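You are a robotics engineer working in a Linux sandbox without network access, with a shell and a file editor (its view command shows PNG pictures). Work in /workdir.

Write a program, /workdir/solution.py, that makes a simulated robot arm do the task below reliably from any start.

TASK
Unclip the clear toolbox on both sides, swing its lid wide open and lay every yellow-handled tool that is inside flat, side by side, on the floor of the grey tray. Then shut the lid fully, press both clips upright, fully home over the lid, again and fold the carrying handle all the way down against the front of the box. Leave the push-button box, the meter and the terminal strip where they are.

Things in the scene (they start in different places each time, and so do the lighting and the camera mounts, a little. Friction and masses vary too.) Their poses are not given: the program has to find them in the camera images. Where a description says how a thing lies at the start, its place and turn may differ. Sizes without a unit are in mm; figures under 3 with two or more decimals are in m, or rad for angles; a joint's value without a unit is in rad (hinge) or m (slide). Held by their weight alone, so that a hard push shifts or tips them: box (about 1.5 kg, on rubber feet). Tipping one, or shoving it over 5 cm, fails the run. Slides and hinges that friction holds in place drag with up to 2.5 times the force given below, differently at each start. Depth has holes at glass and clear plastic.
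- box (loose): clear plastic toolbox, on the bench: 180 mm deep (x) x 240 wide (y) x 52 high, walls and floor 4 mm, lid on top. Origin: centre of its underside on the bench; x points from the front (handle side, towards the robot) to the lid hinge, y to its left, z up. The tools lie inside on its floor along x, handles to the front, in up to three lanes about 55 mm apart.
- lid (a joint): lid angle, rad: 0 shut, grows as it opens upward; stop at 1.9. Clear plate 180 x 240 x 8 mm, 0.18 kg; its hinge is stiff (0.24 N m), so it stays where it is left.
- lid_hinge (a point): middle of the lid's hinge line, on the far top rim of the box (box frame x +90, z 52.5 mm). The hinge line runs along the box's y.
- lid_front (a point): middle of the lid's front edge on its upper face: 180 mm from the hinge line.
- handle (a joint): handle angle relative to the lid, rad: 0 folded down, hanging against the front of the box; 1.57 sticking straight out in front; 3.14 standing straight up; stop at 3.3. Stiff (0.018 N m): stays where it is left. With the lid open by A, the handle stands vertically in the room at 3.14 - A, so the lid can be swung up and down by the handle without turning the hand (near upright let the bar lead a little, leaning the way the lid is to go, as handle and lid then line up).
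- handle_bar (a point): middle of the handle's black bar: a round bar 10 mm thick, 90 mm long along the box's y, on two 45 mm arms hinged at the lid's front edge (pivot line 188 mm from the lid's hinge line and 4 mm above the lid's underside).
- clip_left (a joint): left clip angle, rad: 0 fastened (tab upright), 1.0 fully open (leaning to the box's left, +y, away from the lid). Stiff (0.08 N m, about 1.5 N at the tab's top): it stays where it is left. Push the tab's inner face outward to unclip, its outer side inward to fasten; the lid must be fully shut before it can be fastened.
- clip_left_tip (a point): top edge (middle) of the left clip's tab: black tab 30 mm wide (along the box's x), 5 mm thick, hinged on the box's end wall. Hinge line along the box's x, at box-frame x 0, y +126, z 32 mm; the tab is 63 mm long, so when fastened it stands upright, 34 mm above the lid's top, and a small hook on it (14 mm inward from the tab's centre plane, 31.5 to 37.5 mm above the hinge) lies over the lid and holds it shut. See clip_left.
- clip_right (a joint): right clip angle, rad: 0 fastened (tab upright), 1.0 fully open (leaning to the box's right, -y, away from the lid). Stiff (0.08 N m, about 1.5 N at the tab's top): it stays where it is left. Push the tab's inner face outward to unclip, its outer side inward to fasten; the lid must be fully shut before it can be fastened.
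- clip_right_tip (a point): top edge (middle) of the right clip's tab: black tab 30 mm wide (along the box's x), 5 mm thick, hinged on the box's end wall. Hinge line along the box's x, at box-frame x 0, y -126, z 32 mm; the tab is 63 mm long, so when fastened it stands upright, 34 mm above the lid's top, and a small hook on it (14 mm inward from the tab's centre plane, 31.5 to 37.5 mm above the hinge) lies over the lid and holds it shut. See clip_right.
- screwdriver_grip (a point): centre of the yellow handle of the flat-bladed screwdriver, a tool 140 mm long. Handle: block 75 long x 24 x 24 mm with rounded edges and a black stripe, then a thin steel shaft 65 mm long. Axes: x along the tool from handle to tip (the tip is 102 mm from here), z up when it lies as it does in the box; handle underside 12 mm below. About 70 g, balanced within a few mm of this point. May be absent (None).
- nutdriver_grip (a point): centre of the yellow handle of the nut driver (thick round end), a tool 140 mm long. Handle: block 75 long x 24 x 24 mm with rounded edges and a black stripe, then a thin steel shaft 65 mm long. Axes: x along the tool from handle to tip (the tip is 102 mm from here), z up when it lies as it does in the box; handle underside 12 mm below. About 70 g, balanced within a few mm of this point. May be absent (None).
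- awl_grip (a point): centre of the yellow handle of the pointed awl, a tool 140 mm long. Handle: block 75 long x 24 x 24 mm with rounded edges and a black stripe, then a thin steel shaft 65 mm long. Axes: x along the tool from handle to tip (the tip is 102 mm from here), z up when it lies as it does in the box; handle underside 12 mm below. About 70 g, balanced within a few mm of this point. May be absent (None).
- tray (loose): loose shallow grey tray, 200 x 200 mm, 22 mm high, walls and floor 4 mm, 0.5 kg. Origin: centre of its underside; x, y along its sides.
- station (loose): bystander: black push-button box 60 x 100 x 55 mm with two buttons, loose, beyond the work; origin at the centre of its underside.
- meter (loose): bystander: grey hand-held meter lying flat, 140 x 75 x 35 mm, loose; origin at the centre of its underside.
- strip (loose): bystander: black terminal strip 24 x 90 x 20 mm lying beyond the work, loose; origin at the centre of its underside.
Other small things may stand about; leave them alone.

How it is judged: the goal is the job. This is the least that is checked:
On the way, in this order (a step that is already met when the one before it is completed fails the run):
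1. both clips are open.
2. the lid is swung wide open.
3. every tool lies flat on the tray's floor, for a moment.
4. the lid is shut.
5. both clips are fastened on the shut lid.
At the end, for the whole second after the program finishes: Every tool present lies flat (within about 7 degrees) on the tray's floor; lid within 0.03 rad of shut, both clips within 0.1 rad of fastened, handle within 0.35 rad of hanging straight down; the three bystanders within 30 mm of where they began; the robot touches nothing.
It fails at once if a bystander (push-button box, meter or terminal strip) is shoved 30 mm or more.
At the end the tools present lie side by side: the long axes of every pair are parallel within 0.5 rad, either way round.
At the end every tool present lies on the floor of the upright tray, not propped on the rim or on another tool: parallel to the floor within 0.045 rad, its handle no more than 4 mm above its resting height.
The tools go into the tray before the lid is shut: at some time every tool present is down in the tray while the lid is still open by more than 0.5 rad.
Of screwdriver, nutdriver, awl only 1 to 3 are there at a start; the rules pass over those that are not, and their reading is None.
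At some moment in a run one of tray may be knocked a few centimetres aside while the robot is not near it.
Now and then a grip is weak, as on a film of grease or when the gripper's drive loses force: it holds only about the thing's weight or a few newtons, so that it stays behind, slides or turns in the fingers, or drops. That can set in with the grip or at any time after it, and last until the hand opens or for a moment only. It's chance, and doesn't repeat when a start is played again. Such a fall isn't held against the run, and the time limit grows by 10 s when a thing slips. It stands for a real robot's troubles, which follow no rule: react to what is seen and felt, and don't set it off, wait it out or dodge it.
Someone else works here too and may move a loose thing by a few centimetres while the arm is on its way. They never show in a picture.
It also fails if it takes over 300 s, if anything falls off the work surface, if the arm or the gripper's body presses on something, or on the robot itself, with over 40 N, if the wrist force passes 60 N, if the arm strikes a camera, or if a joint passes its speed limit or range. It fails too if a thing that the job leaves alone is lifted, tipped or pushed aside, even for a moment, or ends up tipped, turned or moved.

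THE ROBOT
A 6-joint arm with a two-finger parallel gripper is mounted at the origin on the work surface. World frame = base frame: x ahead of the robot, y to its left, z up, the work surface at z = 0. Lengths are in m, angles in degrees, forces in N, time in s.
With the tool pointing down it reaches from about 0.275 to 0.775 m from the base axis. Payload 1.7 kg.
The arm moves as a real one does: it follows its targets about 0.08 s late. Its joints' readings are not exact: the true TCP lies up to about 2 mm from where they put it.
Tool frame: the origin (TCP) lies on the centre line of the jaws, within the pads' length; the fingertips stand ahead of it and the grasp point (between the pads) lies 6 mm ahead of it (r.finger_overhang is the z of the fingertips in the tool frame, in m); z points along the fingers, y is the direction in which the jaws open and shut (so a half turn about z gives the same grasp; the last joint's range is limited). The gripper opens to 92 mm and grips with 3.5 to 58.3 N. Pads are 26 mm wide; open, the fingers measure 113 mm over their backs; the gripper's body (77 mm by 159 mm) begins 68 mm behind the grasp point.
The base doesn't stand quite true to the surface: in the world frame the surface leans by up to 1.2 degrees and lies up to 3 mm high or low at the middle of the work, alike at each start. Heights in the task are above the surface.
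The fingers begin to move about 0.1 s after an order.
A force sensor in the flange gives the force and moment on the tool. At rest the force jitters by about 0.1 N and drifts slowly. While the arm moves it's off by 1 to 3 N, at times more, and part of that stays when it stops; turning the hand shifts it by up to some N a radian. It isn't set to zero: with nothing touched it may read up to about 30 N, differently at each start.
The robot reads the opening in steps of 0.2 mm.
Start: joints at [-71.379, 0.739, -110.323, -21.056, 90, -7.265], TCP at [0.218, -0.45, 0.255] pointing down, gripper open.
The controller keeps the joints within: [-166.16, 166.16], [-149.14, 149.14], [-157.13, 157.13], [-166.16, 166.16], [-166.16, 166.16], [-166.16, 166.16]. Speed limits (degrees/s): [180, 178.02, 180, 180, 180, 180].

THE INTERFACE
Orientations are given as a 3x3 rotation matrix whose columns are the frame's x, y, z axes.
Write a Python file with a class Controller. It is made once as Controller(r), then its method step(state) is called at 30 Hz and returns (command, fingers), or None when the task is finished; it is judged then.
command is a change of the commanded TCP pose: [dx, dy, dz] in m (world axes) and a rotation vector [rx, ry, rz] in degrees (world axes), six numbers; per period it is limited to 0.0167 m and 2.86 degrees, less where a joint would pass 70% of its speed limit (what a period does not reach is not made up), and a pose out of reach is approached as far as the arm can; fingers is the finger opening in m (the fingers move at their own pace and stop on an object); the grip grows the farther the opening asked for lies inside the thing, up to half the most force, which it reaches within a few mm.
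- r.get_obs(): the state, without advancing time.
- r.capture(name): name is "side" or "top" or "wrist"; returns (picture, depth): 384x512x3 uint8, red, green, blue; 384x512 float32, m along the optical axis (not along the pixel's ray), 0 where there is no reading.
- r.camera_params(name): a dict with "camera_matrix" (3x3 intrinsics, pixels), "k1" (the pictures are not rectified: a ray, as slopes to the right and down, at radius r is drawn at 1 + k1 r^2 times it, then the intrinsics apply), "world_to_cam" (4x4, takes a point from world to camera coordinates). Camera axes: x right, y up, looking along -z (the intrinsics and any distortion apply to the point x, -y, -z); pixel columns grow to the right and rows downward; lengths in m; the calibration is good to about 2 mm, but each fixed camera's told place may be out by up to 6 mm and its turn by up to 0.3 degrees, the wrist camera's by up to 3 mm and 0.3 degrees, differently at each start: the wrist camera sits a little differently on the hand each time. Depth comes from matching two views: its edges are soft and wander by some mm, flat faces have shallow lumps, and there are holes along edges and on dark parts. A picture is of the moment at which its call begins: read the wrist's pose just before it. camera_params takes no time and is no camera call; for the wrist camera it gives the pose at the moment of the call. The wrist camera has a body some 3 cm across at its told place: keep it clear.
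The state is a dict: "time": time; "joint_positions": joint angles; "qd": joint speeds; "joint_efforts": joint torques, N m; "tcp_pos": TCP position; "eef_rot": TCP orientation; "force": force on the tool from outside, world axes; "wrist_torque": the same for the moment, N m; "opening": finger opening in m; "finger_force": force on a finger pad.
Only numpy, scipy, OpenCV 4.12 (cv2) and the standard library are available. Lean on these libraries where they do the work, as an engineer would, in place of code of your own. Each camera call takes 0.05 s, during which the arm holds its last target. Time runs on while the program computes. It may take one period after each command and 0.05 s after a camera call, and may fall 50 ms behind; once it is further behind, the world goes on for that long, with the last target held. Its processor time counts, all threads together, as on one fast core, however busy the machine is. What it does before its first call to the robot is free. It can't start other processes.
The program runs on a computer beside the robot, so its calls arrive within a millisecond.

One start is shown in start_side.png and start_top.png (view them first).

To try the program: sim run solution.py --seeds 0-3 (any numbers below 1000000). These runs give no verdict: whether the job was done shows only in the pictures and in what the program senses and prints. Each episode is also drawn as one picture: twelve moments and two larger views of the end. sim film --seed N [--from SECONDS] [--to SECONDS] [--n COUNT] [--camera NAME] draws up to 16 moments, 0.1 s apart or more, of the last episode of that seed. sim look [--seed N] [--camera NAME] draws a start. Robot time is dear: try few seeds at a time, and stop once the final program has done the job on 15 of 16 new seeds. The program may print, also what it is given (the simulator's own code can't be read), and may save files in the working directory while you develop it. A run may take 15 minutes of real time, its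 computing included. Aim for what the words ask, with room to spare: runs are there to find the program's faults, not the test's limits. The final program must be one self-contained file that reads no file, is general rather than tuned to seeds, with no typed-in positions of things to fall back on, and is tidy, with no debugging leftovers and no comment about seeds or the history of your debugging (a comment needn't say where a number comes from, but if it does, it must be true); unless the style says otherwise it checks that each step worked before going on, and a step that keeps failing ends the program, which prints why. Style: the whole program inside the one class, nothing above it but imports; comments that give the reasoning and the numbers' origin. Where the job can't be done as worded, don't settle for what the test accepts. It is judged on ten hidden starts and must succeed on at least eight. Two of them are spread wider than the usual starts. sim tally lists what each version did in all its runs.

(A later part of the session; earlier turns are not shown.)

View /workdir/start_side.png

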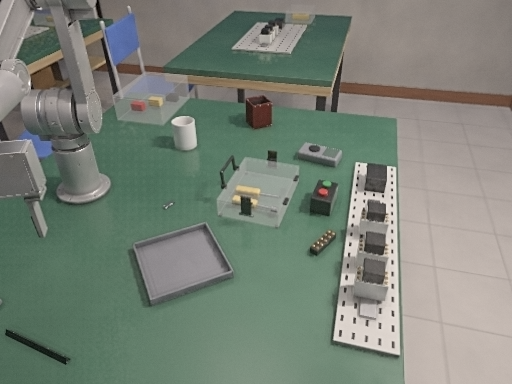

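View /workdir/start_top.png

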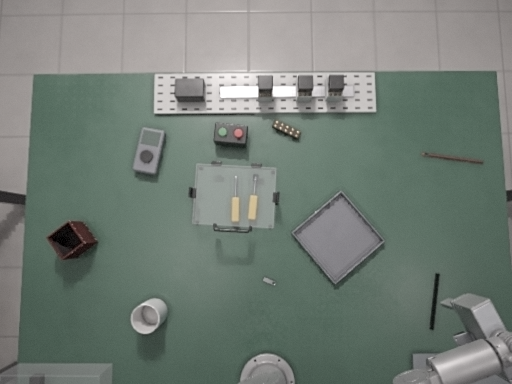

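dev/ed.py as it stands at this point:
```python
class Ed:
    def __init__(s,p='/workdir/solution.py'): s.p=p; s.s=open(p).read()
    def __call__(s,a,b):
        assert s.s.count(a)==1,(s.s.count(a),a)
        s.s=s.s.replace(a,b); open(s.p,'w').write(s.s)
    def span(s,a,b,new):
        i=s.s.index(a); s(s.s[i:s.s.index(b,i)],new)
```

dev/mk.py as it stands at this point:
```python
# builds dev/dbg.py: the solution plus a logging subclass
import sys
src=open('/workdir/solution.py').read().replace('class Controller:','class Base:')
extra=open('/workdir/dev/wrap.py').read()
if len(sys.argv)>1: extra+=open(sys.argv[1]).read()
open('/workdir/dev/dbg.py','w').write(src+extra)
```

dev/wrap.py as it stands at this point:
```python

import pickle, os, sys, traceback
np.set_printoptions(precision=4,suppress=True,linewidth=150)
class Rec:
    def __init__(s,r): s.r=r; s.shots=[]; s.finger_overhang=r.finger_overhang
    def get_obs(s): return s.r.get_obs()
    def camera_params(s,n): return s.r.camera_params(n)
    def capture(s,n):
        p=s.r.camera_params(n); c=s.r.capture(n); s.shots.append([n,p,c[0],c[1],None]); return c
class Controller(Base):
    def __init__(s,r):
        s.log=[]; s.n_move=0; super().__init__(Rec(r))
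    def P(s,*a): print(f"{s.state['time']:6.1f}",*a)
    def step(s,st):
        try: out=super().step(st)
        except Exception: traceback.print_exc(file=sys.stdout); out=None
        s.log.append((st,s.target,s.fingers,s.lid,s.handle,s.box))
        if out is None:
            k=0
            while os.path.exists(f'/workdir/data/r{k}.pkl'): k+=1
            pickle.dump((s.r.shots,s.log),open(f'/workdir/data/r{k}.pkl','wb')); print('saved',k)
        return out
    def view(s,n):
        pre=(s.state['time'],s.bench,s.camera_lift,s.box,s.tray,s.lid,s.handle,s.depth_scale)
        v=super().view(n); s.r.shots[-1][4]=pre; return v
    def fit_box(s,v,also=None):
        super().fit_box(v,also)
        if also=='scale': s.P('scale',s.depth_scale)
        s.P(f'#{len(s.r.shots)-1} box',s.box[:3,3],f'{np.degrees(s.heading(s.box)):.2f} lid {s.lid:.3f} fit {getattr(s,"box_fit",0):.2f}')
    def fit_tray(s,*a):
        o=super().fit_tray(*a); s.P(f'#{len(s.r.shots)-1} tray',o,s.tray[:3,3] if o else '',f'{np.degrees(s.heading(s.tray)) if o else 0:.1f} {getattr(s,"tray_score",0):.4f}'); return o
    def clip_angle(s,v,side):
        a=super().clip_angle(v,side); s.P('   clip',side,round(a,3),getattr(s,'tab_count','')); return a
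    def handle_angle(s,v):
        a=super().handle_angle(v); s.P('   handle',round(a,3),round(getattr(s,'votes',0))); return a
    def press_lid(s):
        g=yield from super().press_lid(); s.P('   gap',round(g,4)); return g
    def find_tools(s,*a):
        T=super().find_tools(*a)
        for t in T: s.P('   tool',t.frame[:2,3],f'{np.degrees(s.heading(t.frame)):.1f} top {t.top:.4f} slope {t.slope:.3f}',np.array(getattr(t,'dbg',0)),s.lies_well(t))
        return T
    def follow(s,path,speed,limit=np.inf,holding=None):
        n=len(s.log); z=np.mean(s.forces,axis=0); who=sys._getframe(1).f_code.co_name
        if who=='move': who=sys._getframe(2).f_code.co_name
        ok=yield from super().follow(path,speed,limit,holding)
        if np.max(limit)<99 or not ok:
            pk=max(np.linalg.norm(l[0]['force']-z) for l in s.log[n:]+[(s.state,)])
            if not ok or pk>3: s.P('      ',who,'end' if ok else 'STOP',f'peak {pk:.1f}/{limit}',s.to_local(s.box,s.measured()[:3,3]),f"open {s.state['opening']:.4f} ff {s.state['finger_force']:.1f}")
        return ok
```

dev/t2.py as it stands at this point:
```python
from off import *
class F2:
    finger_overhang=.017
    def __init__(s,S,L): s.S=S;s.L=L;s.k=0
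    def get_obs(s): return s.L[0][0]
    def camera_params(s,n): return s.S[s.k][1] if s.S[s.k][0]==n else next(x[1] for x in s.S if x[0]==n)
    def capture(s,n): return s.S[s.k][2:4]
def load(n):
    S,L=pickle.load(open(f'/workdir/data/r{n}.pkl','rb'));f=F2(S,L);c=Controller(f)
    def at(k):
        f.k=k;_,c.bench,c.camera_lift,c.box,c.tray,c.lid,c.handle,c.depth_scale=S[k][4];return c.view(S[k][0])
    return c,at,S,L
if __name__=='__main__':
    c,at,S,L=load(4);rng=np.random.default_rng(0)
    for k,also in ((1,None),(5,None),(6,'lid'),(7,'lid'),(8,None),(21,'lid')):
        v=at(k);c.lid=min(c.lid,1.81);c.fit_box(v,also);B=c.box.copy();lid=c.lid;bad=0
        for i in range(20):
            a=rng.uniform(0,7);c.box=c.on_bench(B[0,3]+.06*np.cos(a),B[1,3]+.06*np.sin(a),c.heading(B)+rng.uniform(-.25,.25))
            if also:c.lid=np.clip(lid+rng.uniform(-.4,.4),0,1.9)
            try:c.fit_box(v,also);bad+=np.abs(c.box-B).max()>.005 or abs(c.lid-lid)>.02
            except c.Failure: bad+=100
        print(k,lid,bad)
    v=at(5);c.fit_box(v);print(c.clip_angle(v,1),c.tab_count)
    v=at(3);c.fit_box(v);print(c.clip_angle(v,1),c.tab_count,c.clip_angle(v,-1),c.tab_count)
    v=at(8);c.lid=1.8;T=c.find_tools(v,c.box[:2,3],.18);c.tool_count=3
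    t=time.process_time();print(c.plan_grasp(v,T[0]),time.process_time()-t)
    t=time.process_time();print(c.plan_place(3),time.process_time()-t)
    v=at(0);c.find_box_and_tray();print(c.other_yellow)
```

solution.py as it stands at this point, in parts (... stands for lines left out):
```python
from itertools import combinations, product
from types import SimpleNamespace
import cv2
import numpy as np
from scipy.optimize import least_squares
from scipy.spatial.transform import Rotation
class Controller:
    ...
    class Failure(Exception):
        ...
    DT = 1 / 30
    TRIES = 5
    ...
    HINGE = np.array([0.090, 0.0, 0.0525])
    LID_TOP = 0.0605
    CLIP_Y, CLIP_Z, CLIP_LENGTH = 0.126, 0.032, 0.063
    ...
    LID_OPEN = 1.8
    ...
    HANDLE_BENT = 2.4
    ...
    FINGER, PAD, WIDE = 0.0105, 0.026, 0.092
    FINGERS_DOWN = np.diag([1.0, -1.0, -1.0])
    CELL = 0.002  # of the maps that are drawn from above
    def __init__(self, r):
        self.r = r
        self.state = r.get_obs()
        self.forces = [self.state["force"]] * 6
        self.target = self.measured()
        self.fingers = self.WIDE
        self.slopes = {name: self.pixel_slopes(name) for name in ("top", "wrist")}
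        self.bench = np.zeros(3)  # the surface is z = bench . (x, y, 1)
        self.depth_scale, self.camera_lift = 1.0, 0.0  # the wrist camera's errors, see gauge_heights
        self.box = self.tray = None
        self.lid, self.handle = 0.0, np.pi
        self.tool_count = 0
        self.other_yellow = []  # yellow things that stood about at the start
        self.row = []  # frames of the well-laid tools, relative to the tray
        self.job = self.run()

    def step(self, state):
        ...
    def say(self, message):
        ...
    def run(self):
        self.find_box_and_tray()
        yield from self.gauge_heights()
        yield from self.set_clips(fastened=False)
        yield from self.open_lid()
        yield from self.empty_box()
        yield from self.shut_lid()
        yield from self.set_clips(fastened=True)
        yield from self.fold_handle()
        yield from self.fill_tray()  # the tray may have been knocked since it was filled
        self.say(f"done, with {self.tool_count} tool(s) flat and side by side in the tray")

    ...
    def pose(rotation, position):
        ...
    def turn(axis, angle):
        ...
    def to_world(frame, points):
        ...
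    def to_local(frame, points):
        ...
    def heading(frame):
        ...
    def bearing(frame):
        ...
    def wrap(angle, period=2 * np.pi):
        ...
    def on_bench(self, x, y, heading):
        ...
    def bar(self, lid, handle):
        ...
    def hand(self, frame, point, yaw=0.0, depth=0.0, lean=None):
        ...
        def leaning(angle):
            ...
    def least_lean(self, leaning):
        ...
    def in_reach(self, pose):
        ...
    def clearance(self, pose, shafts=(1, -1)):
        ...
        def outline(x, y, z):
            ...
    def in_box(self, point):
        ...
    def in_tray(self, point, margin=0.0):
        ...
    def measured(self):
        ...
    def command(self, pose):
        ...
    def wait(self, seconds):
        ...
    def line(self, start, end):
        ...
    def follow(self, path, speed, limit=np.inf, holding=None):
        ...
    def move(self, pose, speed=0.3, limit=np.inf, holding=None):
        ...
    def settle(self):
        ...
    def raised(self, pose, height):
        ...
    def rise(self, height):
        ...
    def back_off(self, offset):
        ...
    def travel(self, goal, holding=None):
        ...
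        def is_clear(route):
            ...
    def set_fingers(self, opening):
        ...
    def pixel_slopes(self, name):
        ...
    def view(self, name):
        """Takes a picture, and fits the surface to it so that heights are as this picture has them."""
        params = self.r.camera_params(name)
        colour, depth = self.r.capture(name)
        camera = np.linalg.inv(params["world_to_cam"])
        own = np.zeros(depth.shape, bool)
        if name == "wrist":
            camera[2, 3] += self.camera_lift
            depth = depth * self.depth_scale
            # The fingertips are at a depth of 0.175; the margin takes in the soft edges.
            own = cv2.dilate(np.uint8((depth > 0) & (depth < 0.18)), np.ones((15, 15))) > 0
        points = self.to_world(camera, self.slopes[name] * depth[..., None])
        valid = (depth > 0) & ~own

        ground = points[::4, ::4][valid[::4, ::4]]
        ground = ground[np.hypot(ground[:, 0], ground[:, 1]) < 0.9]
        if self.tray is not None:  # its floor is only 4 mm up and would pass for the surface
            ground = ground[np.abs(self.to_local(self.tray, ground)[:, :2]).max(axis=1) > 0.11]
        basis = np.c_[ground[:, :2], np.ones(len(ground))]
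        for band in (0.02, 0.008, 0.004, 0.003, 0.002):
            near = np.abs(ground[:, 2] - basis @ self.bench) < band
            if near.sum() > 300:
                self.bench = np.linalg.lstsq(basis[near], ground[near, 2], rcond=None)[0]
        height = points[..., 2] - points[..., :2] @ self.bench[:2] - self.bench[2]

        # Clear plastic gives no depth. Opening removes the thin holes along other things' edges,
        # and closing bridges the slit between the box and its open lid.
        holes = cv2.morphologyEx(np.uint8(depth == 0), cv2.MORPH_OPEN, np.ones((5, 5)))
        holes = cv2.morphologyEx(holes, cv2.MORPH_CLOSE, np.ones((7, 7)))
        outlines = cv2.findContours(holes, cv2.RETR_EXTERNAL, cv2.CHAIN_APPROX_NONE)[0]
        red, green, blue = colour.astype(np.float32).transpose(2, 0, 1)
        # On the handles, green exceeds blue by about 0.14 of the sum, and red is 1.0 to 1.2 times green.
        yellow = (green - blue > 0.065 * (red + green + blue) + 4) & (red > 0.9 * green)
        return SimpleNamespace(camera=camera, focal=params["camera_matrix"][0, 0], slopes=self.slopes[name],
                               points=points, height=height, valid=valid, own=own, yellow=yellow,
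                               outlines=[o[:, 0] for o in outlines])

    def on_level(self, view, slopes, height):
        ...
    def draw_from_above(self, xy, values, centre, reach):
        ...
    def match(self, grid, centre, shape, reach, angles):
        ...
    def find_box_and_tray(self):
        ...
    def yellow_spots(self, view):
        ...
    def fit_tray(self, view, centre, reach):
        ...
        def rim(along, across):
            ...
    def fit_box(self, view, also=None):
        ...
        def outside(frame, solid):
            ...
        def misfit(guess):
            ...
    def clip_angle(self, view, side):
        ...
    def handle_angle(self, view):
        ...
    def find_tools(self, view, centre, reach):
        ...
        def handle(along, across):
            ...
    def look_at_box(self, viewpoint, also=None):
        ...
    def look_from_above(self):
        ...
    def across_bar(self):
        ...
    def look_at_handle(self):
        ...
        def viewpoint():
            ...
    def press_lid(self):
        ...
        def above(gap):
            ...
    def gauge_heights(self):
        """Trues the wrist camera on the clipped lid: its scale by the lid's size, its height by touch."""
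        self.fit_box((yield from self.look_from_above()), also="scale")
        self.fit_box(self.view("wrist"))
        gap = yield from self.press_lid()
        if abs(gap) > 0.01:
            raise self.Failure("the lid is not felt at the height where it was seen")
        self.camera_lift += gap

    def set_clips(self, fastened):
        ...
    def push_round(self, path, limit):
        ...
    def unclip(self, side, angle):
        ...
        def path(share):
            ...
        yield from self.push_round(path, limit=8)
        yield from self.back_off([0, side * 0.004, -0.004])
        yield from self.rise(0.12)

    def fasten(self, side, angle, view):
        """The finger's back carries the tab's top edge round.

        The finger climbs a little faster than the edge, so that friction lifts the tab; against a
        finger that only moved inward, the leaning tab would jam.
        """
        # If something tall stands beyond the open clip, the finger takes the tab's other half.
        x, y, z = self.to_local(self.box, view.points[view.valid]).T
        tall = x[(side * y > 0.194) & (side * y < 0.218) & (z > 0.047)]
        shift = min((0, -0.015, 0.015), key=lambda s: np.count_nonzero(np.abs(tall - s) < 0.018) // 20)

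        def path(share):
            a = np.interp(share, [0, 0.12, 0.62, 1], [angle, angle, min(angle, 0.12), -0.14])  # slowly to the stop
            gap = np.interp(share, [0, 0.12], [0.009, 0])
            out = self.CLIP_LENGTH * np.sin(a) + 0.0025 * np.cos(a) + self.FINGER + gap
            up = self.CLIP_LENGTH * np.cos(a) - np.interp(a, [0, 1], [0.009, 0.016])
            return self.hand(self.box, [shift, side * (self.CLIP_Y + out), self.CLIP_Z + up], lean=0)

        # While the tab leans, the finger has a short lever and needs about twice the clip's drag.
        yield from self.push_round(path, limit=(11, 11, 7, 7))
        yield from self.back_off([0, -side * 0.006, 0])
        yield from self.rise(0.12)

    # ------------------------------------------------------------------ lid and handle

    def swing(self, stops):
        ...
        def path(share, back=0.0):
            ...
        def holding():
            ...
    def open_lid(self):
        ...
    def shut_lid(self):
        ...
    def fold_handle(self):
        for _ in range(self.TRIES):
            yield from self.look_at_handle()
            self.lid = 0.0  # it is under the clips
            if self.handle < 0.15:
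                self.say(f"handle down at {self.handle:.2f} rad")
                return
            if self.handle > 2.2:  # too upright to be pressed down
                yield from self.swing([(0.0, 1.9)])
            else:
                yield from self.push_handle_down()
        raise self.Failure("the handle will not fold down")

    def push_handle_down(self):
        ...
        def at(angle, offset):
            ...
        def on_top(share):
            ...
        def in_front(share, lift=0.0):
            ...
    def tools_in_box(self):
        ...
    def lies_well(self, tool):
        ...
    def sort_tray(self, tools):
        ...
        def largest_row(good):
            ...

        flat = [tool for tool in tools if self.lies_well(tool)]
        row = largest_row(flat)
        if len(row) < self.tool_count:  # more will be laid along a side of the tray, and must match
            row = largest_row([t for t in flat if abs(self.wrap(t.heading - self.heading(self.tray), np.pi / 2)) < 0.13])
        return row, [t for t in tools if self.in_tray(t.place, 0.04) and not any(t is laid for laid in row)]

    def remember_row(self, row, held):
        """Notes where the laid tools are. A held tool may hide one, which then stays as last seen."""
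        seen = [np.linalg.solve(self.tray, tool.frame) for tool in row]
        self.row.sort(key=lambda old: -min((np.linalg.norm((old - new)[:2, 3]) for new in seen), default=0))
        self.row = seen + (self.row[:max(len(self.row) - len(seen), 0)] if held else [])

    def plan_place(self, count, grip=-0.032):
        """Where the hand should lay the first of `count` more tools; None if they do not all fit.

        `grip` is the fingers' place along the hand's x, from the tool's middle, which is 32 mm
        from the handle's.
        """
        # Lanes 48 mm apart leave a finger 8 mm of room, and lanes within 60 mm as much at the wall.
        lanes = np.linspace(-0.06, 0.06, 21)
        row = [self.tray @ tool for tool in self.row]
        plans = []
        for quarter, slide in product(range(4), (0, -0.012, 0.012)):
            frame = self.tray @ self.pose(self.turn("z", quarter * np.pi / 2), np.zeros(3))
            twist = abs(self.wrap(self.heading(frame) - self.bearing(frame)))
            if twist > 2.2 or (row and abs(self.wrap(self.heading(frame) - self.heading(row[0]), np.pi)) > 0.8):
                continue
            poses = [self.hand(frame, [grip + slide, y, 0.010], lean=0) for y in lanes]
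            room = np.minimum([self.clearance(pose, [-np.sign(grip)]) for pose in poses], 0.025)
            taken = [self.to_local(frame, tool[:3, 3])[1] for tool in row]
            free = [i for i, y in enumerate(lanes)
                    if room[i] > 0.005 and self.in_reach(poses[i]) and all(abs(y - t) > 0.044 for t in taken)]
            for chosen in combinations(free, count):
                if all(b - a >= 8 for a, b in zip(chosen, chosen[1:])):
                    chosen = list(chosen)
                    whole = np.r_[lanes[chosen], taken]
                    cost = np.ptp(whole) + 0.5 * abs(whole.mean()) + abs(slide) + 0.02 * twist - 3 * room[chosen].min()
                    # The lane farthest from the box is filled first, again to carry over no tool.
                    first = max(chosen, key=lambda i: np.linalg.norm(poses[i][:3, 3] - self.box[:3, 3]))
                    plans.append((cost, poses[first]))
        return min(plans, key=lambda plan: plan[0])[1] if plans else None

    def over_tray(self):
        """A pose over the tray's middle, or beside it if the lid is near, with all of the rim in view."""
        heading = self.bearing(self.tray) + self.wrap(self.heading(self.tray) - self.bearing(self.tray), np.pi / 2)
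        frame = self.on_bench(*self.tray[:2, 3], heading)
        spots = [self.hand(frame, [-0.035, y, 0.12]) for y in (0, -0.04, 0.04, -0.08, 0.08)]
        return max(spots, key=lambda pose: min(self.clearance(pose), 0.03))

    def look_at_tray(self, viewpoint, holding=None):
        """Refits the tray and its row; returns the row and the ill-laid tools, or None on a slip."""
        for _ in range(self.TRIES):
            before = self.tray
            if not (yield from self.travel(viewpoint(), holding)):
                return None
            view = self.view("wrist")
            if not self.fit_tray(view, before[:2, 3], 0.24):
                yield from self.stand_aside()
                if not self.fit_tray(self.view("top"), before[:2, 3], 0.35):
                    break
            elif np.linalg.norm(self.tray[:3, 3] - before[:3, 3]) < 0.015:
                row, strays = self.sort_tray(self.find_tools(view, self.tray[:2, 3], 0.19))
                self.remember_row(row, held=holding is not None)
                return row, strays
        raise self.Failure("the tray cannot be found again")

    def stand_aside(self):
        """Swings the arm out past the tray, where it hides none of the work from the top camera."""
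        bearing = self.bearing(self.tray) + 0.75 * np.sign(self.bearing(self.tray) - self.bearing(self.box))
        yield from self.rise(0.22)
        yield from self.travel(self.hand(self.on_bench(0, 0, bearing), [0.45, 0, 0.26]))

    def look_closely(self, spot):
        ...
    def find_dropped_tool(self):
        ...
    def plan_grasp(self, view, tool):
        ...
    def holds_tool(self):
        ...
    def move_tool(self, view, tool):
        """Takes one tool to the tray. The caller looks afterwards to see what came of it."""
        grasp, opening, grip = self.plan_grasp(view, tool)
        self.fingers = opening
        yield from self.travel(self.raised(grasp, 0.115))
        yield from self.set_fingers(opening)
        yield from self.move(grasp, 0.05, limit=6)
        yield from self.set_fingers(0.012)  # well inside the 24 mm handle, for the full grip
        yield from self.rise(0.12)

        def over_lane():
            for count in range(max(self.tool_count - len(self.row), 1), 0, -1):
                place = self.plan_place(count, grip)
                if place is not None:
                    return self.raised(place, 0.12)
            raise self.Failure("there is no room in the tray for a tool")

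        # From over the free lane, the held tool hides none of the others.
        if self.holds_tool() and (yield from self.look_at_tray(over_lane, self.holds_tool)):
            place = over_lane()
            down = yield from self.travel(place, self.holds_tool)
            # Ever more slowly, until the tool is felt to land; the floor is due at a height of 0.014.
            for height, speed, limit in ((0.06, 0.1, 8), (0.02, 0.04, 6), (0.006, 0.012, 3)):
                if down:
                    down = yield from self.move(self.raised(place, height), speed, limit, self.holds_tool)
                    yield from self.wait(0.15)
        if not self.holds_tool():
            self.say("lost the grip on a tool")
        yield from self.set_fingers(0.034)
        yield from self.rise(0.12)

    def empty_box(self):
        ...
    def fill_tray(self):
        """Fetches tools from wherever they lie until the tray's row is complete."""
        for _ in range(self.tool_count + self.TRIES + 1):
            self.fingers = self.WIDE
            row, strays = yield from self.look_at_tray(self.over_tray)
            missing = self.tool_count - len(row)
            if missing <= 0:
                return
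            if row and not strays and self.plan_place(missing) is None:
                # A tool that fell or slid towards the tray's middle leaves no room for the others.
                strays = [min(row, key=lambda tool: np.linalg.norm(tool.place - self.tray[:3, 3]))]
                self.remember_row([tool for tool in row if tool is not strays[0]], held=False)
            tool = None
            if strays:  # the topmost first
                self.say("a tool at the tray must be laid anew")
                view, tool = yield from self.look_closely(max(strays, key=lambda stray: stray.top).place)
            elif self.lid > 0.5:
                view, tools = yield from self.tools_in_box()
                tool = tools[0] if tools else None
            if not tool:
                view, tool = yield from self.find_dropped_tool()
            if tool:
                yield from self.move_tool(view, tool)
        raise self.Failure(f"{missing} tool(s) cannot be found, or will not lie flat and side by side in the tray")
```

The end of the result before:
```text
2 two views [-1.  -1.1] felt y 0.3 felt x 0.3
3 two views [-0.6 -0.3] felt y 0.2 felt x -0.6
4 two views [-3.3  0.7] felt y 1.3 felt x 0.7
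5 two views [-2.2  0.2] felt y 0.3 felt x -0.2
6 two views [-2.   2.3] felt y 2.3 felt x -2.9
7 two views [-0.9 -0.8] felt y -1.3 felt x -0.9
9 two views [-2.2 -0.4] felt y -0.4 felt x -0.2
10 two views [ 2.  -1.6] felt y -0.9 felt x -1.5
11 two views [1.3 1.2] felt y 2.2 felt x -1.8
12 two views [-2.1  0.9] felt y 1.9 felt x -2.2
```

```bash
cd /workdir/dev; python3 - <<'E'
from ed import Ed
e=Ed()
e('''        self.depth_scale, self.camera_lift = 1.0, 0.0  # the wrist camera's errors, see gauge_heights
''','''        self.depth_scale = 1.0  # corrections of the wrist camera, from gauge_heights and gauge_offset
        self.camera_shift = np.zeros(3)  # in the hand's axes
''')
e("camera[2, 3] += self.camera_lift","camera[:3, 3] += self.state[\"eef_rot\"] @ self.camera_shift")
e('''        self.camera_lift += gap
''','''        self.camera_shift[2] -= gap

    def gauge_offset(self):
        """The camera's sideways error turns with the hand, so two looks a quarter turn apart reveal it."""
        yield from self.look_from_above()
        box, hand = self.box, self.target
        yield from self.look_at_handle()
        error = np.linalg.solve((self.target - hand)[:2, :2], (self.box - box)[:2, 3])
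        if np.linalg.norm(error) < 0.007:  # more than the mount allows means that the box was moved
            self.camera_shift[:2] -= error
''')
e('''        yield from self.open_lid()
''','''        yield from self.gauge_offset()
        yield from self.open_lid()
''')
e('''        The finger climbs a little faster than the edge, so that friction lifts the tab; against a
        finger that only moved inward, the leaning tab would jam.
''','''        The finger is already climbing when it touches, and climbs a little faster than the edge, so
        that friction lifts the tab; against a finger that only moved inward, the leaning tab would jam.
''')
e('''            gap = np.interp(share, [0, 0.12], [0.009, 0])
''','''            gap = np.interp(share, [0, 0.12], [0.006, 0])
            overlap = np.interp(share, [0, 0.12, 0.3], [0.018, 0.011, 0.008])
''')
e("up = self.CLIP_LENGTH * np.cos(a) - np.interp(a, [0, 1], [0.009, 0.016])","up = self.CLIP_LENGTH * np.cos(a) - 0.0025 * np.sin(a) - overlap")
e("(side * y > 0.194) & (side * y < 0.218) & (z > 0.047)","(side * y > 0.194) & (side * y < 0.212) & (z > 0.042)")
e('''        # While the tab leans, the finger has a short lever and needs about twice the clip's drag.
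        yield from self.push_round(path, limit=(11, 11, 7, 7))''','''        # While the tab leans, part of the push goes into its hinge, so more force is allowed at first.
        yield from self.push_round(path, limit=(14, 12, 7, 7))''')
e.span('    def remember_row','    def plan_place','''    def remember_row(self, row):
        self.row = [np.linalg.solve(self.tray, tool.frame) for tool in row]

    def track_row(self, tools):
        """Follows laid tools that have slid. A held tool hides parts of them, so only places are trusted."""
        places = [self.to_local(self.tray, tool.place) for tool in tools]
        for laid in self.row:
            near = [place for place in places if np.linalg.norm(place - laid[:3, 3]) < 0.04]
            if near:
                laid[:3, 3] = min(near, key=lambda place: np.linalg.norm(place - laid[:3, 3]))

''')
e.span('    def look_at_tray','    def stand_aside','''    def look_at_tray(self, viewpoint, holding=None):
        """Refits the tray from viewpoint(); returns the tools in sight, or None if the grip is lost."""
        for _ in range(self.TRIES):
            before = self.tray
            if not (yield from self.travel(viewpoint(), holding)):
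                return None
            view = self.view("wrist")
            if self.fit_tray(view, before[:2, 3], 0.24):
                tools = self.find_tools(view, self.tray[:2, 3], 0.19)
                self.track_row(tools)
                if np.linalg.norm(self.tray[:3, 3] - before[:3, 3]) < 0.015:
                    return tools
            else:
                yield from self.stand_aside()
                if not self.fit_tray(self.view("top"), before[:2, 3], 0.35):
                    break
        raise self.Failure("the tray cannot be found again")

''')
e("if self.holds_tool() and (yield from self.look_at_tray(over_lane, self.holds_tool)):","if self.holds_tool() and (yield from self.look_at_tray(over_lane, self.holds_tool)) is not None:")
e('''            row, strays = yield from self.look_at_tray(self.over_tray)
''','''            row, strays = self.sort_tray((yield from self.look_at_tray(self.over_tray)))
            self.remember_row(row)
''')
e("if tool is not strays[0]], held=False)","if tool is not strays[0]])")
e('f"handle down at {self.handle:.2f} rad"','f"handle down at {abs(self.handle):.2f} rad"')
w=Ed('wrap.py'); w('s.camera_lift','s.camera_shift.copy()')
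t=Ed('t2.py'); t('c.camera_lift','c.camera_shift')
E
cd ..; python3 dev/mk.py; time sim run dev/dbg.py --seeds 103,116,123 > dev/out.txt 2>&1; grep -v -e ' tool \[' -e ' box \[' -e 'tray True' -e '  clip [-1]' dev/out.txt; cat solution.py
```

```text
seed 103: ran (177.15 s, 7.32 s of it while the program computed)
  peaks (forces smoothed over 0.04 s; joint_speed as a share of its limit): {'wrist_N': 13.86, 'joint_speed': 0.46}; upsets: ['tray knocked at 37.7 s', 'tray was moved 18 mm at 54.6 s']
  printed:
       2.8 scale 1.005036264420622
       6.5        press_lid STOP peak 13.6/9 [-0.0496 -0.0008  0.0624] open 0.0005 ff 5.8
       7.4    gap 0.0019
      14.6        push_round STOP peak 10.9/8 [0.0003 0.161  0.0636] open 0.0005 ff 5.1
      23.4        push_round STOP peak 13.4/8 [ 0.0003 -0.1611  0.0635] open 0.0005 ff 6.3
     26.4 s  clips at 1.00 and 1.00 rad
      30.0    handle 2.78 0
      31.2    handle 2.8 0
      39.6        swing end peak 8.4/14 [ 0.1758 -0.0016  0.2448] open 0.0096 ff 15.1
      42.6    handle 2.3 0
     42.6 s  lid open to 1.81 rad
      62.1        move_tool STOP peak 8.6/3 [0.2017 0.4965 0.0102] open 0.0239 ff 29.1
      84.6        move_tool STOP peak 10.7/3 [0.2166 0.4524 0.0103] open 0.0239 ff 29.1
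     108.2        move_tool STOP peak 8.1/3 [0.235  0.4096 0.0106] open 0.0239 ff 29.1
     115.6    handle 2.3 0
     124.4        swing end peak 8.1/14 [-0.1365 -0.0002  0.0781] open 0.0096 ff 15.1
     127.2    handle 2.02 0
     132.0        press_lid STOP peak 14.5/9 [-0.0497 -0.0009  0.0608] open 0.0005 ff 6.3
     132.9    gap 0.0003
    132.9 s  lid shut
     141.4        push_round STOP peak 11.6/(14, 12, 7, 7) [0.0002 0.1383 0.0875] open 0.0005 ff 4.9
     151.6        push_round STOP peak 9.6/(14, 12, 7, 7) [-0.0002 -0.1367  0.0876] open 0.0005 ff 4.0
    154.4 s  clips at 0.01 and 0.02 rad
     156.8    handle 2.02 0
     168.2        push_handle_down STOP peak 8.8/5 [-0.1151 -0.0005  0.0066] open 0.0005 ff 4.0
     172.3    handle -0.0 0
    172.3 s  handle down at 0.00 rad
    175.0 s  done, with 3 tool(s) flat and side by side in the tray
    saved 15
seed 116: ran (173.78 s, 7.15 s of it while the program computed)
  peaks (forces smoothed over 0.04 s; joint_speed as a share of its limit): {'wrist_N': 12.22, 'joint_speed': 0.45}; upsets: ['tray knocked at 66.9 s']
  printed:
       3.8 scale 1.0088724006995973
       7.5        press_lid STOP peak 12.3/9 [-0.0492  0.0002  0.0631] open 0.0005 ff 5.2
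       8.3    gap 0.0026
      15.5        push_round STOP peak 12.1/8 [0.0003 0.161  0.0631] open 0.0005 ff 5.5
      24.6        push_round STOP peak 11.5/8 [ 0.0007 -0.1621  0.0621] open 0.0005 ff 4.9
     27.6 s  clips at 1.00 and 1.00 rad
      31.2    handle 2.96 0
      32.4    handle 2.94 0
      40.7        swing end peak 6.4/14 [0.1776 0.0015 0.2414] open 0.0096 ff 15.2
      43.7    handle 2.42 0
     43.7 s  lid open to 1.81 rad
      63.0        move_tool STOP peak 10.6/3 [ 0.0122 -0.337   0.0084] open 0.0239 ff 29.1
      84.4        move_tool STOP peak 8.3/3 [ 0.0374 -0.342   0.0086] open 0.0239 ff 29.1
     105.1        move_tool STOP peak 9.6/3 [ 0.0347 -0.2958  0.0085] open 0.0239 ff 29.1
     112.3    handle 2.42 0
     121.1        swing end peak 8.2/14 [-0.135  -0.0013  0.0808] open 0.0096 ff 15.3
     123.9    handle 2.18 0
     128.8        press_lid STOP peak 13.0/9 [-0.0492  0.0001  0.0607] open 0.0005 ff 5.6
     129.7    gap 0.0002
    129.7 s  lid shut
     138.2        push_round STOP peak 8.6/(14, 12, 7, 7) [-0.0002  0.1386  0.0875] open 0.0005 ff 3.3
     148.3        push_round STOP peak 9.8/(14, 12, 7, 7) [ 0.0006 -0.1368  0.0879] open 0.0005 ff 4.2
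    151.1 s  clips at 0.02 and 0.02 rad
     153.6    handle 2.18 0
     165.0        push_handle_down STOP peak 10.3/5 [-0.1163 -0.      0.0063] open 0.0005 ff 4.3
     169.1    handle 0.02 0
    169.1 s  handle down at 0.02 rad
    171.3 s  done, with 3 tool(s) flat and side by side in the tray
    saved 14
seed 123: ran (146.23 s, 4.02 s of it while the program computed)
  peaks (forces smoothed over 0.04 s; joint_speed as a share of its limit): {'wrist_N': 14.18, 'joint_speed': 0.42}; upsets: ['tray was moved 18 mm at 14.4 s', 'tray knocked at 50.5 s']
  printed:
       2.6 scale 1.0067537427819042
       6.6        press_lid STOP peak 16.2/9 [-0.049   0.      0.0611] open 0.0005 ff 7.0
       7.5    gap 0.0006
      14.8        push_round STOP peak 13.7/8 [0.0006 0.1614 0.0628] open 0.0005 ff 6.1
      23.7        push_round STOP peak 12.7/8 [ 0.0007 -0.1619  0.0626] open 0.0005 ff 5.9
     26.7 s  clips at 1.00 and 1.00 rad
      30.3    handle 2.8 0
      31.6    handle 2.8 0
      39.9        swing end peak 7.2/14 [0.1772 0.0003 0.2417] open 0.0096 ff 15.2
      42.9    handle 2.44 0
     42.9 s  lid open to 1.80 rad
      60.9        move_tool STOP peak 7.6/3 [-0.1842  0.3528  0.0099] open 0.0239 ff 29.1
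      79.6        move_tool STOP peak 5.8/3 [-0.1366  0.3468  0.01  ] open 0.0239 ff 29.1
      85.6    handle 2.44 0
      94.5        swing end peak 5.8/14 [-0.1372 -0.0002  0.0776] open 0.0096 ff 15.1
      97.3    handle 2.04 0
     102.2        press_lid STOP peak 15.9/9 [-0.0491 -0.      0.0607] open 0.0005 ff 6.9
     103.1    gap 0.0002
    103.1 s  lid shut
     111.6        push_round STOP peak 8.2/(14, 12, 7, 7) [-0.0001  0.1384  0.0875] open 0.0005 ff 3.6
     121.7        push_round STOP peak 8.0/(14, 12, 7, 7) [ 0.0002 -0.1371  0.0875] open 0.0005 ff 4.1
    124.5 s  clips at 0.02 and 0.02 rad
     126.9    handle 2.04 0
     138.2        push_handle_down STOP peak 9.9/5 [-0.116  -0.      0.0061] open 0.0005 ff 4.1
     142.3    handle -0.0 0
    142.3 s  handle down at 0.00 rad
    144.4 s  done, with 2 tool(s) flat and side by side in the tray
    saved 13
seed 103 drawn, picture: /workdir/pics/film_25_103.png
seed 116 drawn, picture: /workdir/pics/film_25_116.png
seed 123 drawn, picture: /workdir/pics/film_25_123.png
3 run
from itertools import combinations, product
from types import SimpleNamespace

import cv2
import numpy as np
from scipy.optimize import least_squares
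from scipy.spatial.transform import Rotation


class Controller:
    """Unclips the toolbox, opens it, lays its tools in the tray and shuts it again.

    The job is one generator that yields a command per period. Every stage is a loop of
    "look, act on what is not yet right", so a slip or a moved thing only costs a further turn.
    Lengths are in m, angles in rad, forces in N. Poses are 4x4 matrices; the hand's pose is
    that of the point midway between the fingertips.
    """

    class Failure(Exception):
        """A step keeps failing; the message says which."""

    DT = 1 / 30
    TRIES = 5

    # The box, in its own frame, from the task's description.
    HINGE = np.array([0.090, 0.0, 0.0525])
    LID_TOP = 0.0605
    CLIP_Y, CLIP_Z, CLIP_LENGTH = 0.126, 0.032, 0.063
    # Wide open, yet 0.1 rad (19 mm at the handle) short of the stop, where a push would tip the box.
    LID_OPEN = 1.8
    # Lid and handle are a two-link chain that is stretched straight at a handle angle of 1.57.
    # Well above that, an error in the bar's place only turns the hinges and makes no force.
    HANDLE_BENT = 2.4

    # The hand: the fingers are (113 - 92) / 2 mm thick and their pads 26 mm wide.
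    FINGER, PAD, WIDE = 0.0105, 0.026, 0.092
    FINGERS_DOWN = np.diag([1.0, -1.0, -1.0])

    CELL = 0.002  # of the maps that are drawn from above

    def __init__(self, r):
        self.r = r
        self.state = r.get_obs()
        self.forces = [self.state["force"]] * 6
        self.target = self.measured()
        self.fingers = self.WIDE
        self.slopes = {name: self.pixel_slopes(name) for name in ("top", "wrist")}
        self.bench = np.zeros(3)  # the surface is z = bench . (x, y, 1)
        self.depth_scale = 1.0  # corrections of the wrist camera, from gauge_heights and gauge_offset
        self.camera_shift = np.zeros(3)  # in the hand's axes
        self.box = self.tray = None
        self.lid, self.handle = 0.0, np.pi
        self.tool_count = 0
        self.other_yellow = []  # yellow things that stood about at the start
        self.row = []  # frames of the well-laid tools, relative to the tray
        self.job = self.run()

    def step(self, state):
        self.state = state
        self.forces = self.forces[1:] + [state["force"]]
        try:
            return next(self.job, None)
        except self.Failure as failure:
            self.say(f"stopped: {failure}")
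            return None

    def say(self, message):
        print(f"{self.state['time']:5.1f} s  {message}")

    def run(self):
        self.find_box_and_tray()
        yield from self.gauge_heights()
        yield from self.set_clips(fastened=False)
        yield from self.gauge_offset()
        yield from self.open_lid()
        yield from self.empty_box()
        yield from self.shut_lid()
        yield from self.set_clips(fastened=True)
        yield from self.fold_handle()
        yield from self.fill_tray()  # the tray may have been knocked since it was filled
        self.say(f"done, with {self.tool_count} tool(s) flat and side by side in the tray")

    # ------------------------------------------------------------------ geometry

    @staticmethod
    def pose(rotation, position):
        pose = np.eye(4)
        pose[:3, :3], pose[:3, 3] = rotation, position
        return pose

    @staticmethod
    def turn(axis, angle):
        return Rotation.from_euler(axis, angle).as_matrix()

    @staticmethod
    def to_world(frame, points):
        return np.asarray(points) @ frame[:3, :3].T + frame[:3, 3]

    @staticmethod
    def to_local(frame, points):
        return (np.asarray(points) - frame[:3, 3]) @ frame[:3, :3]

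    @staticmethod
    def heading(frame):
        return np.arctan2(frame[1, 0], frame[0, 0])

    @staticmethod
    def bearing(frame):
        return np.arctan2(frame[1, 3], frame[0, 3])

    @staticmethod
    def wrap(angle, period=2 * np.pi):
        return (angle + period / 2) % period - period / 2

    def on_bench(self, x, y, heading):
        """The frame of a thing that stands on the (slightly leaning) surface."""
        lean = Rotation.from_rotvec([self.bench[1], -self.bench[0], 0]).as_matrix()
        return self.pose(lean @ self.turn("z", heading), [x, y, self.bench @ [x, y, 1]])

    def bar(self, lid, handle):
        """The middle of the handle's bar in the box's frame."""
        pivot = self.HINGE + self.turn("y", lid) @ [-0.188, 0, 0.004]
        return pivot - 0.045 * np.array([np.sin(lid + handle), 0, np.cos(lid + handle)])

    def hand(self, frame, point, yaw=0.0, depth=0.0, lean=None):
        """The hand pointing down, with `point` of `frame` lying `depth` inside its fingertips.

        Unless `lean` is given, it leans about the frame's y no more than reach demands.
        """
        def leaning(angle):
            rotation = self.turn("y", -angle) @ self.turn("z", yaw) @ self.FINGERS_DOWN
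            return frame @ self.pose(rotation, point + depth * rotation[:, 2])

        return leaning(self.least_lean(leaning) if lean is None else lean)

    def least_lean(self, leaning):
        """The smallest angle for which the pose leaning(angle) is within easy reach."""
        angles = sorted(np.radians(np.arange(-20, 46, 2.5)), key=abs)
        return next((a for a in angles if self.in_reach(leaning(a))), 0.0)

    def in_reach(self, pose):
        """Whether the elbow is neither nearly straight nor nearly folded in this pose.

        The link lengths were fitted to the joint readings: the shoulder is 260 mm high and 63 mm
        aside, joint 5 lies 207 mm behind the TCP and 199 mm from joint 4, and the two long links
        add up to 629 mm.
        """
        joint5 = pose[:3, 3] - (0.207 + self.r.finger_overhang) * pose[:3, 2]
        outward = joint5[:2] / np.linalg.norm(joint5[:2])
        pitch = np.arctan2(pose[:2, 2] @ outward, -pose[2, 2])
        radius = np.sqrt(max(joint5[:2] @ joint5[:2] - 0.063 ** 2, 0.0))
        span = np.hypot(radius - 0.199 * np.cos(pitch), joint5[2] - 0.199 * np.sin(pitch) - 0.260)
        return 0.138 < span < 0.600

    def clearance(self, pose, shafts=(1, -1)):
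        """The room between the hand and the lid and clips, with a tool's shaft along its +x and/or -x."""
        def outline(x, y, z):
            return [(a, b, z) for a in np.linspace(-x, x, 3) for b in np.linspace(-y, y, 7)]

        # In the hand's frame, whose z runs down the fingers: fingers round a handle, body, camera, shaft.
        points = (outline(0.013, 0.033, 0.0) + outline(0.038, 0.080, -0.079)
                  + [(0.088, y, -0.160) for y in (-0.012, 0.020)]
                  + [(way * x, 0, 0) for way in shafts for x in np.linspace(-0.038, 0.102, 8)])
        points = self.to_local(self.box, self.to_world(pose, points))
        points[:, 1] = np.abs(points[:, 1])
        if self.lid > 0.5:  # blocks round an open clip, the open lid and its handle
            blocks = [([-0.015, 0.120, 0], [0.015, 0.182, 0.070]),
                      ([0.085, 0, 0], [0.142, 0.120, 0.240]),
                      ([0.120, 0, 0], [0.180, 0.055, 0.265])]
        else:  # and round a fastened clip
            blocks = [([-0.015, 0.110, 0], [0.015, 0.130, 0.096])]
        return min(np.linalg.norm(points - np.clip(points, low, high), axis=1).min() for low, high in blocks)

    def in_box(self, point):
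        return (np.abs(self.to_local(self.box, point)[:2]) < [0.09, 0.12]).all()

    def in_tray(self, point, margin=0.0):
        return np.abs(self.to_local(self.tray, point)[:2]).max() < 0.09 + margin

    # ------------------------------------------------------------------ motion

    def measured(self):
        rotation = self.state["eef_rot"]
        return self.pose(rotation, self.state["tcp_pos"] + self.r.finger_overhang * rotation[:, 2])

    def command(self, pose):
        """The order that takes the commanded pose to `pose`."""
        old, self.target = self.target, pose
        shift = pose[:3, 3] - old[:3, 3] - self.r.finger_overhang * (pose[:3, 2] - old[:3, 2])
        turn = Rotation.from_matrix(pose[:3, :3] @ old[:3, :3].T).as_rotvec(degrees=True)
        return np.r_[shift, turn], self.fingers

    def wait(self, seconds):
        for _ in range(round(seconds / self.DT)):
            yield self.command(self.target)

    def line(self, start, end):
        """The straight path between two poses, as a function of the share travelled.

        The heading never wraps through "back at the robot", where the last joint's range ends.
        """
        a, b = (Rotation.from_matrix(p[:3, :3] @ self.FINGERS_DOWN).as_euler("ZYX") for p in (start, end))
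        return lambda s: self.pose(self.turn("ZYX", a + s * (b - a)) @ self.FINGERS_DOWN,
                                   start[:3, 3] + s * (end[:3, 3] - start[:3, 3]))

    def follow(self, path, speed, limit=np.inf, holding=None):
        """Follows path(0..1) and returns whether it got to the end.

        It stops early when holding() says that the grip is lost, or when the force changes by `limit`
        (one value, or several spread along the path). Only the change counts, as the sensor has no zero.
< truncated lines 310-795 >
...ort of the rim, as the bar's rolling leaves the lid ahead of the
                # hand, and tips the handle forward, ready to be pressed down.
                yield from self.swing([(self.lid, self.HANDLE_BENT), (0.1, self.HANDLE_BENT), (0.1, 1.95)])
            elif (yield from self.press_lid()) < 0.002:  # 0.014 rad, half of what counts as shut
                self.lid = 0.0
                self.say("lid shut")
                return
        raise self.Failure("the lid will not shut")

    def fold_handle(self):
        for _ in range(self.TRIES):
            yield from self.look_at_handle()
            self.lid = 0.0  # it is under the clips
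            if self.handle < 0.15:
                self.say(f"handle down at {abs(self.handle):.2f} rad")
                return
            if self.handle > 2.2:  # too upright to be pressed down
                yield from self.swing([(0.0, 1.9)])
            else:
                yield from self.push_handle_down()
        raise self.Failure("the handle will not fold down")

    def push_handle_down(self):
        """No finger fits behind the folded bar, so it is pushed: first from above, then from the front."""
        middle = min(self.handle, 0.65)
        ahead = np.array([-0.005 - self.PAD / 2, 0, 0])  # of a finger that touches the bar's front
        leans = [self.least_lean(lambda a: self.hand(self.box, self.bar(0, angle) + ahead - [0.007, 0, 0], lean=a))
                 for angle in (0.65, 0.0)]

        def at(angle, offset):
            lean = np.interp(angle, [0, 0.65], leans[::-1])
            corner = self.PAD / 2 * abs(np.sin(lean))  # by which leaning lowers the fingertip's edge
            return self.hand(self.box, self.bar(0, angle) + offset + [0, 0, corner], lean=lean)

        def on_top(share):
            angle = np.interp(share, [0, 0.2, 1], [self.handle, self.handle, middle])
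            return at(angle, [0, 0, np.interp(share, [0, 0.2], [0.017, 0.005])])

        def in_front(share, lift=0.0):
            angle = np.interp(share, [0, 0.15, 0.6, 1], [middle, middle, min(middle, 0.1), -0.13])
            gap = np.interp(share, [0, 0.15], [0.007, 0])
            return at(angle, ahead + [-gap, 0, lift - 0.0055])

        self.fingers = 0.0
        if self.handle > middle:
            yield from self.push_round(on_top, limit=6)
            yield from self.back_off([0, 0, -0.006])
        else:
            yield from self.move(in_front(0, lift=0.1))
            yield from self.set_fingers(0.0)
        yield from self.move(in_front(0, lift=0.017), 0.06, limit=6)
        if (yield from self.move(in_front(0), 0.03, limit=5)):
            yield from self.wait(0.2)
            yield from self.follow(in_front, 0.018, limit=5)
        yield from self.back_off([-0.010, 0, -0.003])
        yield from self.rise(0.12)

    # ------------------------------------------------------------------ tools

    def tools_in_box(self):
        view = yield from self.look_from_above()
        tools = [tool for tool in self.find_tools(view, self.box[:2, 3], 0.18) if self.in_box(tool.place)]
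        # One that lies on another goes first, then the one nearest the tray: no tool is carried over another.
        tools.sort(key=lambda tool: (tool.top < 0.04, np.linalg.norm(tool.place - self.tray[:3, 3])))
        return view, tools

    def lies_well(self, tool):
        """Whether a tool lies flat on the tray's floor, where its handle's top is 4 + 24 mm up."""
        return self.in_tray(tool.place) and tool.top < 0.031 and abs(tool.slope) < 0.035

    def sort_tray(self, tools):
        """Splits the tools at the tray into a row of well-laid, parallel ones and the rest."""
        def largest_row(good):
            rows = [[t for t in good if abs(self.wrap(t.heading - lead.heading, np.pi)) < 0.2] for lead in good]
            return max(rows, key=len, default=[])

        flat = [tool for tool in tools if self.lies_well(tool)]
        row = largest_row(flat)
        if len(row) < self.tool_count:  # more will be laid along a side of the tray, and must match
            row = largest_row([t for t in flat if abs(self.wrap(t.heading - self.heading(self.tray), np.pi / 2)) < 0.13])
        return row, [t for t in tools if self.in_tray(t.place, 0.04) and not any(t is laid for laid in row)]

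    def remember_row(self, row):
        self.row = [np.linalg.solve(self.tray, tool.frame) for tool in row]

    def track_row(self, tools):
        """Follows laid tools that have slid. A held tool hides parts of them, so only places are trusted."""
        places = [self.to_local(self.tray, tool.place) for tool in tools]
        for laid in self.row:
            near = [place for place in places if np.linalg.norm(place - laid[:3, 3]) < 0.04]
            if near:
                laid[:3, 3] = min(near, key=lambda place: np.linalg.norm(place - laid[:3, 3]))

    def plan_place(self, count, grip=-0.032):
        """Where the hand should lay the first of `count` more tools; None if they do not all fit.

        `grip` is the fingers' place along the hand's x, from the tool's middle, which is 32 mm
        from the handle's.
        """
        # Lanes 48 mm apart leave a finger 8 mm of room, and lanes within 60 mm as much at the wall.
        lanes = np.linspace(-0.06, 0.06, 21)
        row = [self.tray @ tool for tool in self.row]
        plans = []
        for quarter, slide in product(range(4), (0, -0.012, 0.012)):
            frame = self.tray @ self.pose(self.turn("z", quarter * np.pi / 2), np.zeros(3))
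            twist = abs(self.wrap(self.heading(frame) - self.bearing(frame)))
            if twist > 2.2 or (row and abs(self.wrap(self.heading(frame) - self.heading(row[0]), np.pi)) > 0.8):
                continue
            poses = [self.hand(frame, [grip + slide, y, 0.010], lean=0) for y in lanes]
            room = np.minimum([self.clearance(pose, [-np.sign(grip)]) for pose in poses], 0.025)
            taken = [self.to_local(frame, tool[:3, 3])[1] for tool in row]
            free = [i for i, y in enumerate(lanes)
                    if room[i] > 0.005 and self.in_reach(poses[i]) and all(abs(y - t) > 0.044 for t in taken)]
            for chosen in combinations(free, count):
                if all(b - a >= 8 for a, b in zip(chosen, chosen[1:])):
                    chosen = list(chosen)
                    whole = np.r_[lanes[chosen], taken]
                    cost = np.ptp(whole) + 0.5 * abs(whole.mean()) + abs(slide) + 0.02 * twist - 3 * room[chosen].min()
                    # The lane farthest from the box is filled first, again to carry over no tool.
                    first = max(chosen, key=lambda i: np.linalg.norm(poses[i][:3, 3] - self.box[:3, 3]))
                    plans.append((cost, poses[first]))
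        return min(plans, key=lambda plan: plan[0])[1] if plans else None

    def over_tray(self):
        """A pose over the tray's middle, or beside it if the lid is near, with all of the rim in view."""
        heading = self.bearing(self.tray) + self.wrap(self.heading(self.tray) - self.bearing(self.tray), np.pi / 2)
        frame = self.on_bench(*self.tray[:2, 3], heading)
        spots = [self.hand(frame, [-0.035, y, 0.12]) for y in (0, -0.04, 0.04, -0.08, 0.08)]
        return max(spots, key=lambda pose: min(self.clearance(pose), 0.03))

    def look_at_tray(self, viewpoint, holding=None):
        """Refits the tray from viewpoint(); returns the tools in sight, or None if the grip is lost."""
        for _ in range(self.TRIES):
            before = self.tray
            if not (yield from self.travel(viewpoint(), holding)):
                return None
            view = self.view("wrist")
            if self.fit_tray(view, before[:2, 3], 0.24):
                tools = self.find_tools(view, self.tray[:2, 3], 0.19)
                self.track_row(tools)
                if np.linalg.norm(self.tray[:3, 3] - before[:3, 3]) < 0.015:
                    return tools
            else:
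                yield from self.stand_aside()
                if not self.fit_tray(self.view("top"), before[:2, 3], 0.35):
                    break
        raise self.Failure("the tray cannot be found again")

    def stand_aside(self):
        """Swings the arm out past the tray, where it hides none of the work from the top camera."""
        bearing = self.bearing(self.tray) + 0.75 * np.sign(self.bearing(self.tray) - self.bearing(self.box))
        yield from self.rise(0.22)
        yield from self.travel(self.hand(self.on_bench(0, 0, bearing), [0.45, 0, 0.26]))

    def look_closely(self, spot):
        """Puts the wrist camera over `spot`; returns the picture and the tool there, if there is one."""
        frame = self.on_bench(*spot[:2], np.arctan2(spot[1], spot[0]))
        hovers = [self.hand(frame, [x, 0, z]) for x, z in ((-0.06, 0.13), (-0.10, 0.15), (-0.06, 0.29))]
        yield from self.travel(max(hovers, key=lambda pose: min(self.clearance(pose), 0.02)))
        view = self.view("wrist")
        tools = [t for t in self.find_tools(view, spot[:2], 0.12) if np.linalg.norm((t.place - spot)[:2]) < 0.04]
        return view, min(tools, key=lambda tool: np.linalg.norm(tool.place - spot), default=None)

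    def find_dropped_tool(self):
        """Looks closely at each yellow patch that is new on the bench."""
        self.say("searching the bench for a tool")
        yield from self.stand_aside()
        for spot in self.yellow_spots(self.view("top")):
            new = all(np.linalg.norm(spot - old) > 0.03 for old in self.other_yellow)
            if new and spot[0] > 0.15 and 0.28 < np.hypot(*spot[:2]) < 0.85 and not self.in_tray(spot):
                view, tool = yield from self.look_closely(spot)
                if tool:
                    return view, tool
        return None, None

    def plan_grasp(self, view, tool):
        """The grasp that reaches deepest past whatever stands beside the handle.

        Returns the hand's pose, the fingers' opening, and the `grip` that plan_place asks for.
        """
        walls = [(x, y, 0.052) for x in np.linspace(-0.088, 0.088, 89) for y in (-0.118, 0.118)]
        walls += [(x, y, 0.052) for y in np.linspace(-0.118, 0.118, 119) for x in (-0.088, 0.088)]
        points = self.to_local(tool.frame, np.r_[view.points[view.valid], self.to_world(self.box, walls)])
        # The handle's own sides and their soft edges are no obstacle.
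        x, y, z = points[(np.abs(points[:, :2]).max(axis=1) < 0.05) & (np.abs(points[:, 1]) > 0.017)].T
        gaps = (0.046, 0), (0.036, 0), (0.040, 0.005), (0.040, -0.005)
        grasps = []
        for way, along, (opening, aside) in product((1, -1), (0, 0.012, -0.012, 0.022, -0.022), gaps):
            under = (np.abs(x - along) < self.PAD / 2 + 0.002) & (np.abs(y - aside) < opening / 2 + self.FINGER + 0.002)
            deepest = tool.top + tool.slope * along - 0.018
            tips = max(deepest, np.sort(np.r_[np.zeros(4), z[under]])[-4] + 0.002)  # three strays are noise
            pose = self.hand(tool.frame, [along, aside, tips], np.pi * (way < 0), lean=0)
            twist = abs(self.wrap(self.heading(pose) - self.bearing(pose)))
            cost = (tips - deepest + 0.1 * abs(along) + 0.1 * (0.046 - opening) + 0.001 * twist
                    + (twist > 2.2) + 0.02 * (self.clearance(pose, []) < 0.003))
            grasps.append((cost, pose, opening, way * (along - 0.032)))
        return min(grasps, key=lambda grasp: grasp[0])[1:]

    def holds_tool(self):
        return self.state["opening"] > 0.018

    def move_tool(self, view, tool):
        """Takes one tool to the tray. The caller looks afterwards to see what came of it."""
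        grasp, opening, grip = self.plan_grasp(view, tool)
        self.fingers = opening
        yield from self.travel(self.raised(grasp, 0.115))
        yield from self.set_fingers(opening)
        yield from self.move(grasp, 0.05, limit=6)
        yield from self.set_fingers(0.012)  # well inside the 24 mm handle, for the full grip
        yield from self.rise(0.12)

        def over_lane():
            for count in range(max(self.tool_count - len(self.row), 1), 0, -1):
                place = self.plan_place(count, grip)
                if place is not None:
                    return self.raised(place, 0.12)
            raise self.Failure("there is no room in the tray for a tool")

        # From over the free lane, the held tool hides none of the others.
        if self.holds_tool() and (yield from self.look_at_tray(over_lane, self.holds_tool)) is not None:
            place = over_lane()
            down = yield from self.travel(place, self.holds_tool)
            # Ever more slowly, until the tool is felt to land; the floor is due at a height of 0.014.
            for height, speed, limit in ((0.06, 0.1, 8), (0.02, 0.04, 6), (0.006, 0.012, 3)):
                if down:
                    down = yield from self.move(self.raised(place, height), speed, limit, self.holds_tool)
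                    yield from self.wait(0.15)
        if not self.holds_tool():
            self.say("lost the grip on a tool")
        yield from self.set_fingers(0.034)
        yield from self.rise(0.12)

    def empty_box(self):
        view, tools = yield from self.tools_in_box()
        if not tools:
            raise self.Failure("no tool is seen in the open box")
        self.tool_count = len(tools)
        yield from self.move_tool(view, tools[0])
        yield from self.fill_tray()

    def fill_tray(self):
        """Fetches tools from wherever they lie until the tray's row is complete."""
        for _ in range(self.tool_count + self.TRIES + 1):
            self.fingers = self.WIDE
            row, strays = self.sort_tray((yield from self.look_at_tray(self.over_tray)))
            self.remember_row(row)
            missing = self.tool_count - len(row)
            if missing <= 0:
                return
            if row and not strays and self.plan_place(missing) is None:
                # A tool that fell or slid towards the tray's middle leaves no room for the others.
                strays = [min(row, key=lambda tool: np.linalg.norm(tool.place - self.tray[:3, 3]))]
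                self.remember_row([tool for tool in row if tool is not strays[0]])
            tool = None
            if strays:  # the topmost first
                self.say("a tool at the tray must be laid anew")
                view, tool = yield from self.look_closely(max(strays, key=lambda stray: stray.top).place)
            elif self.lid > 0.5:
                view, tools = yield from self.tools_in_box()
                tool = tools[0] if tools else None
            if not tool:
                view, tool = yield from self.find_dropped_tool()
            if tool:
                yield from self.move_tool(view, tool)
        raise self.Failure(f"{missing} tool(s) cannot be found, or will not lie flat and side by side in the tray")

real	6m20.369s
user	0m0.067s
sys	0m0.020s
```

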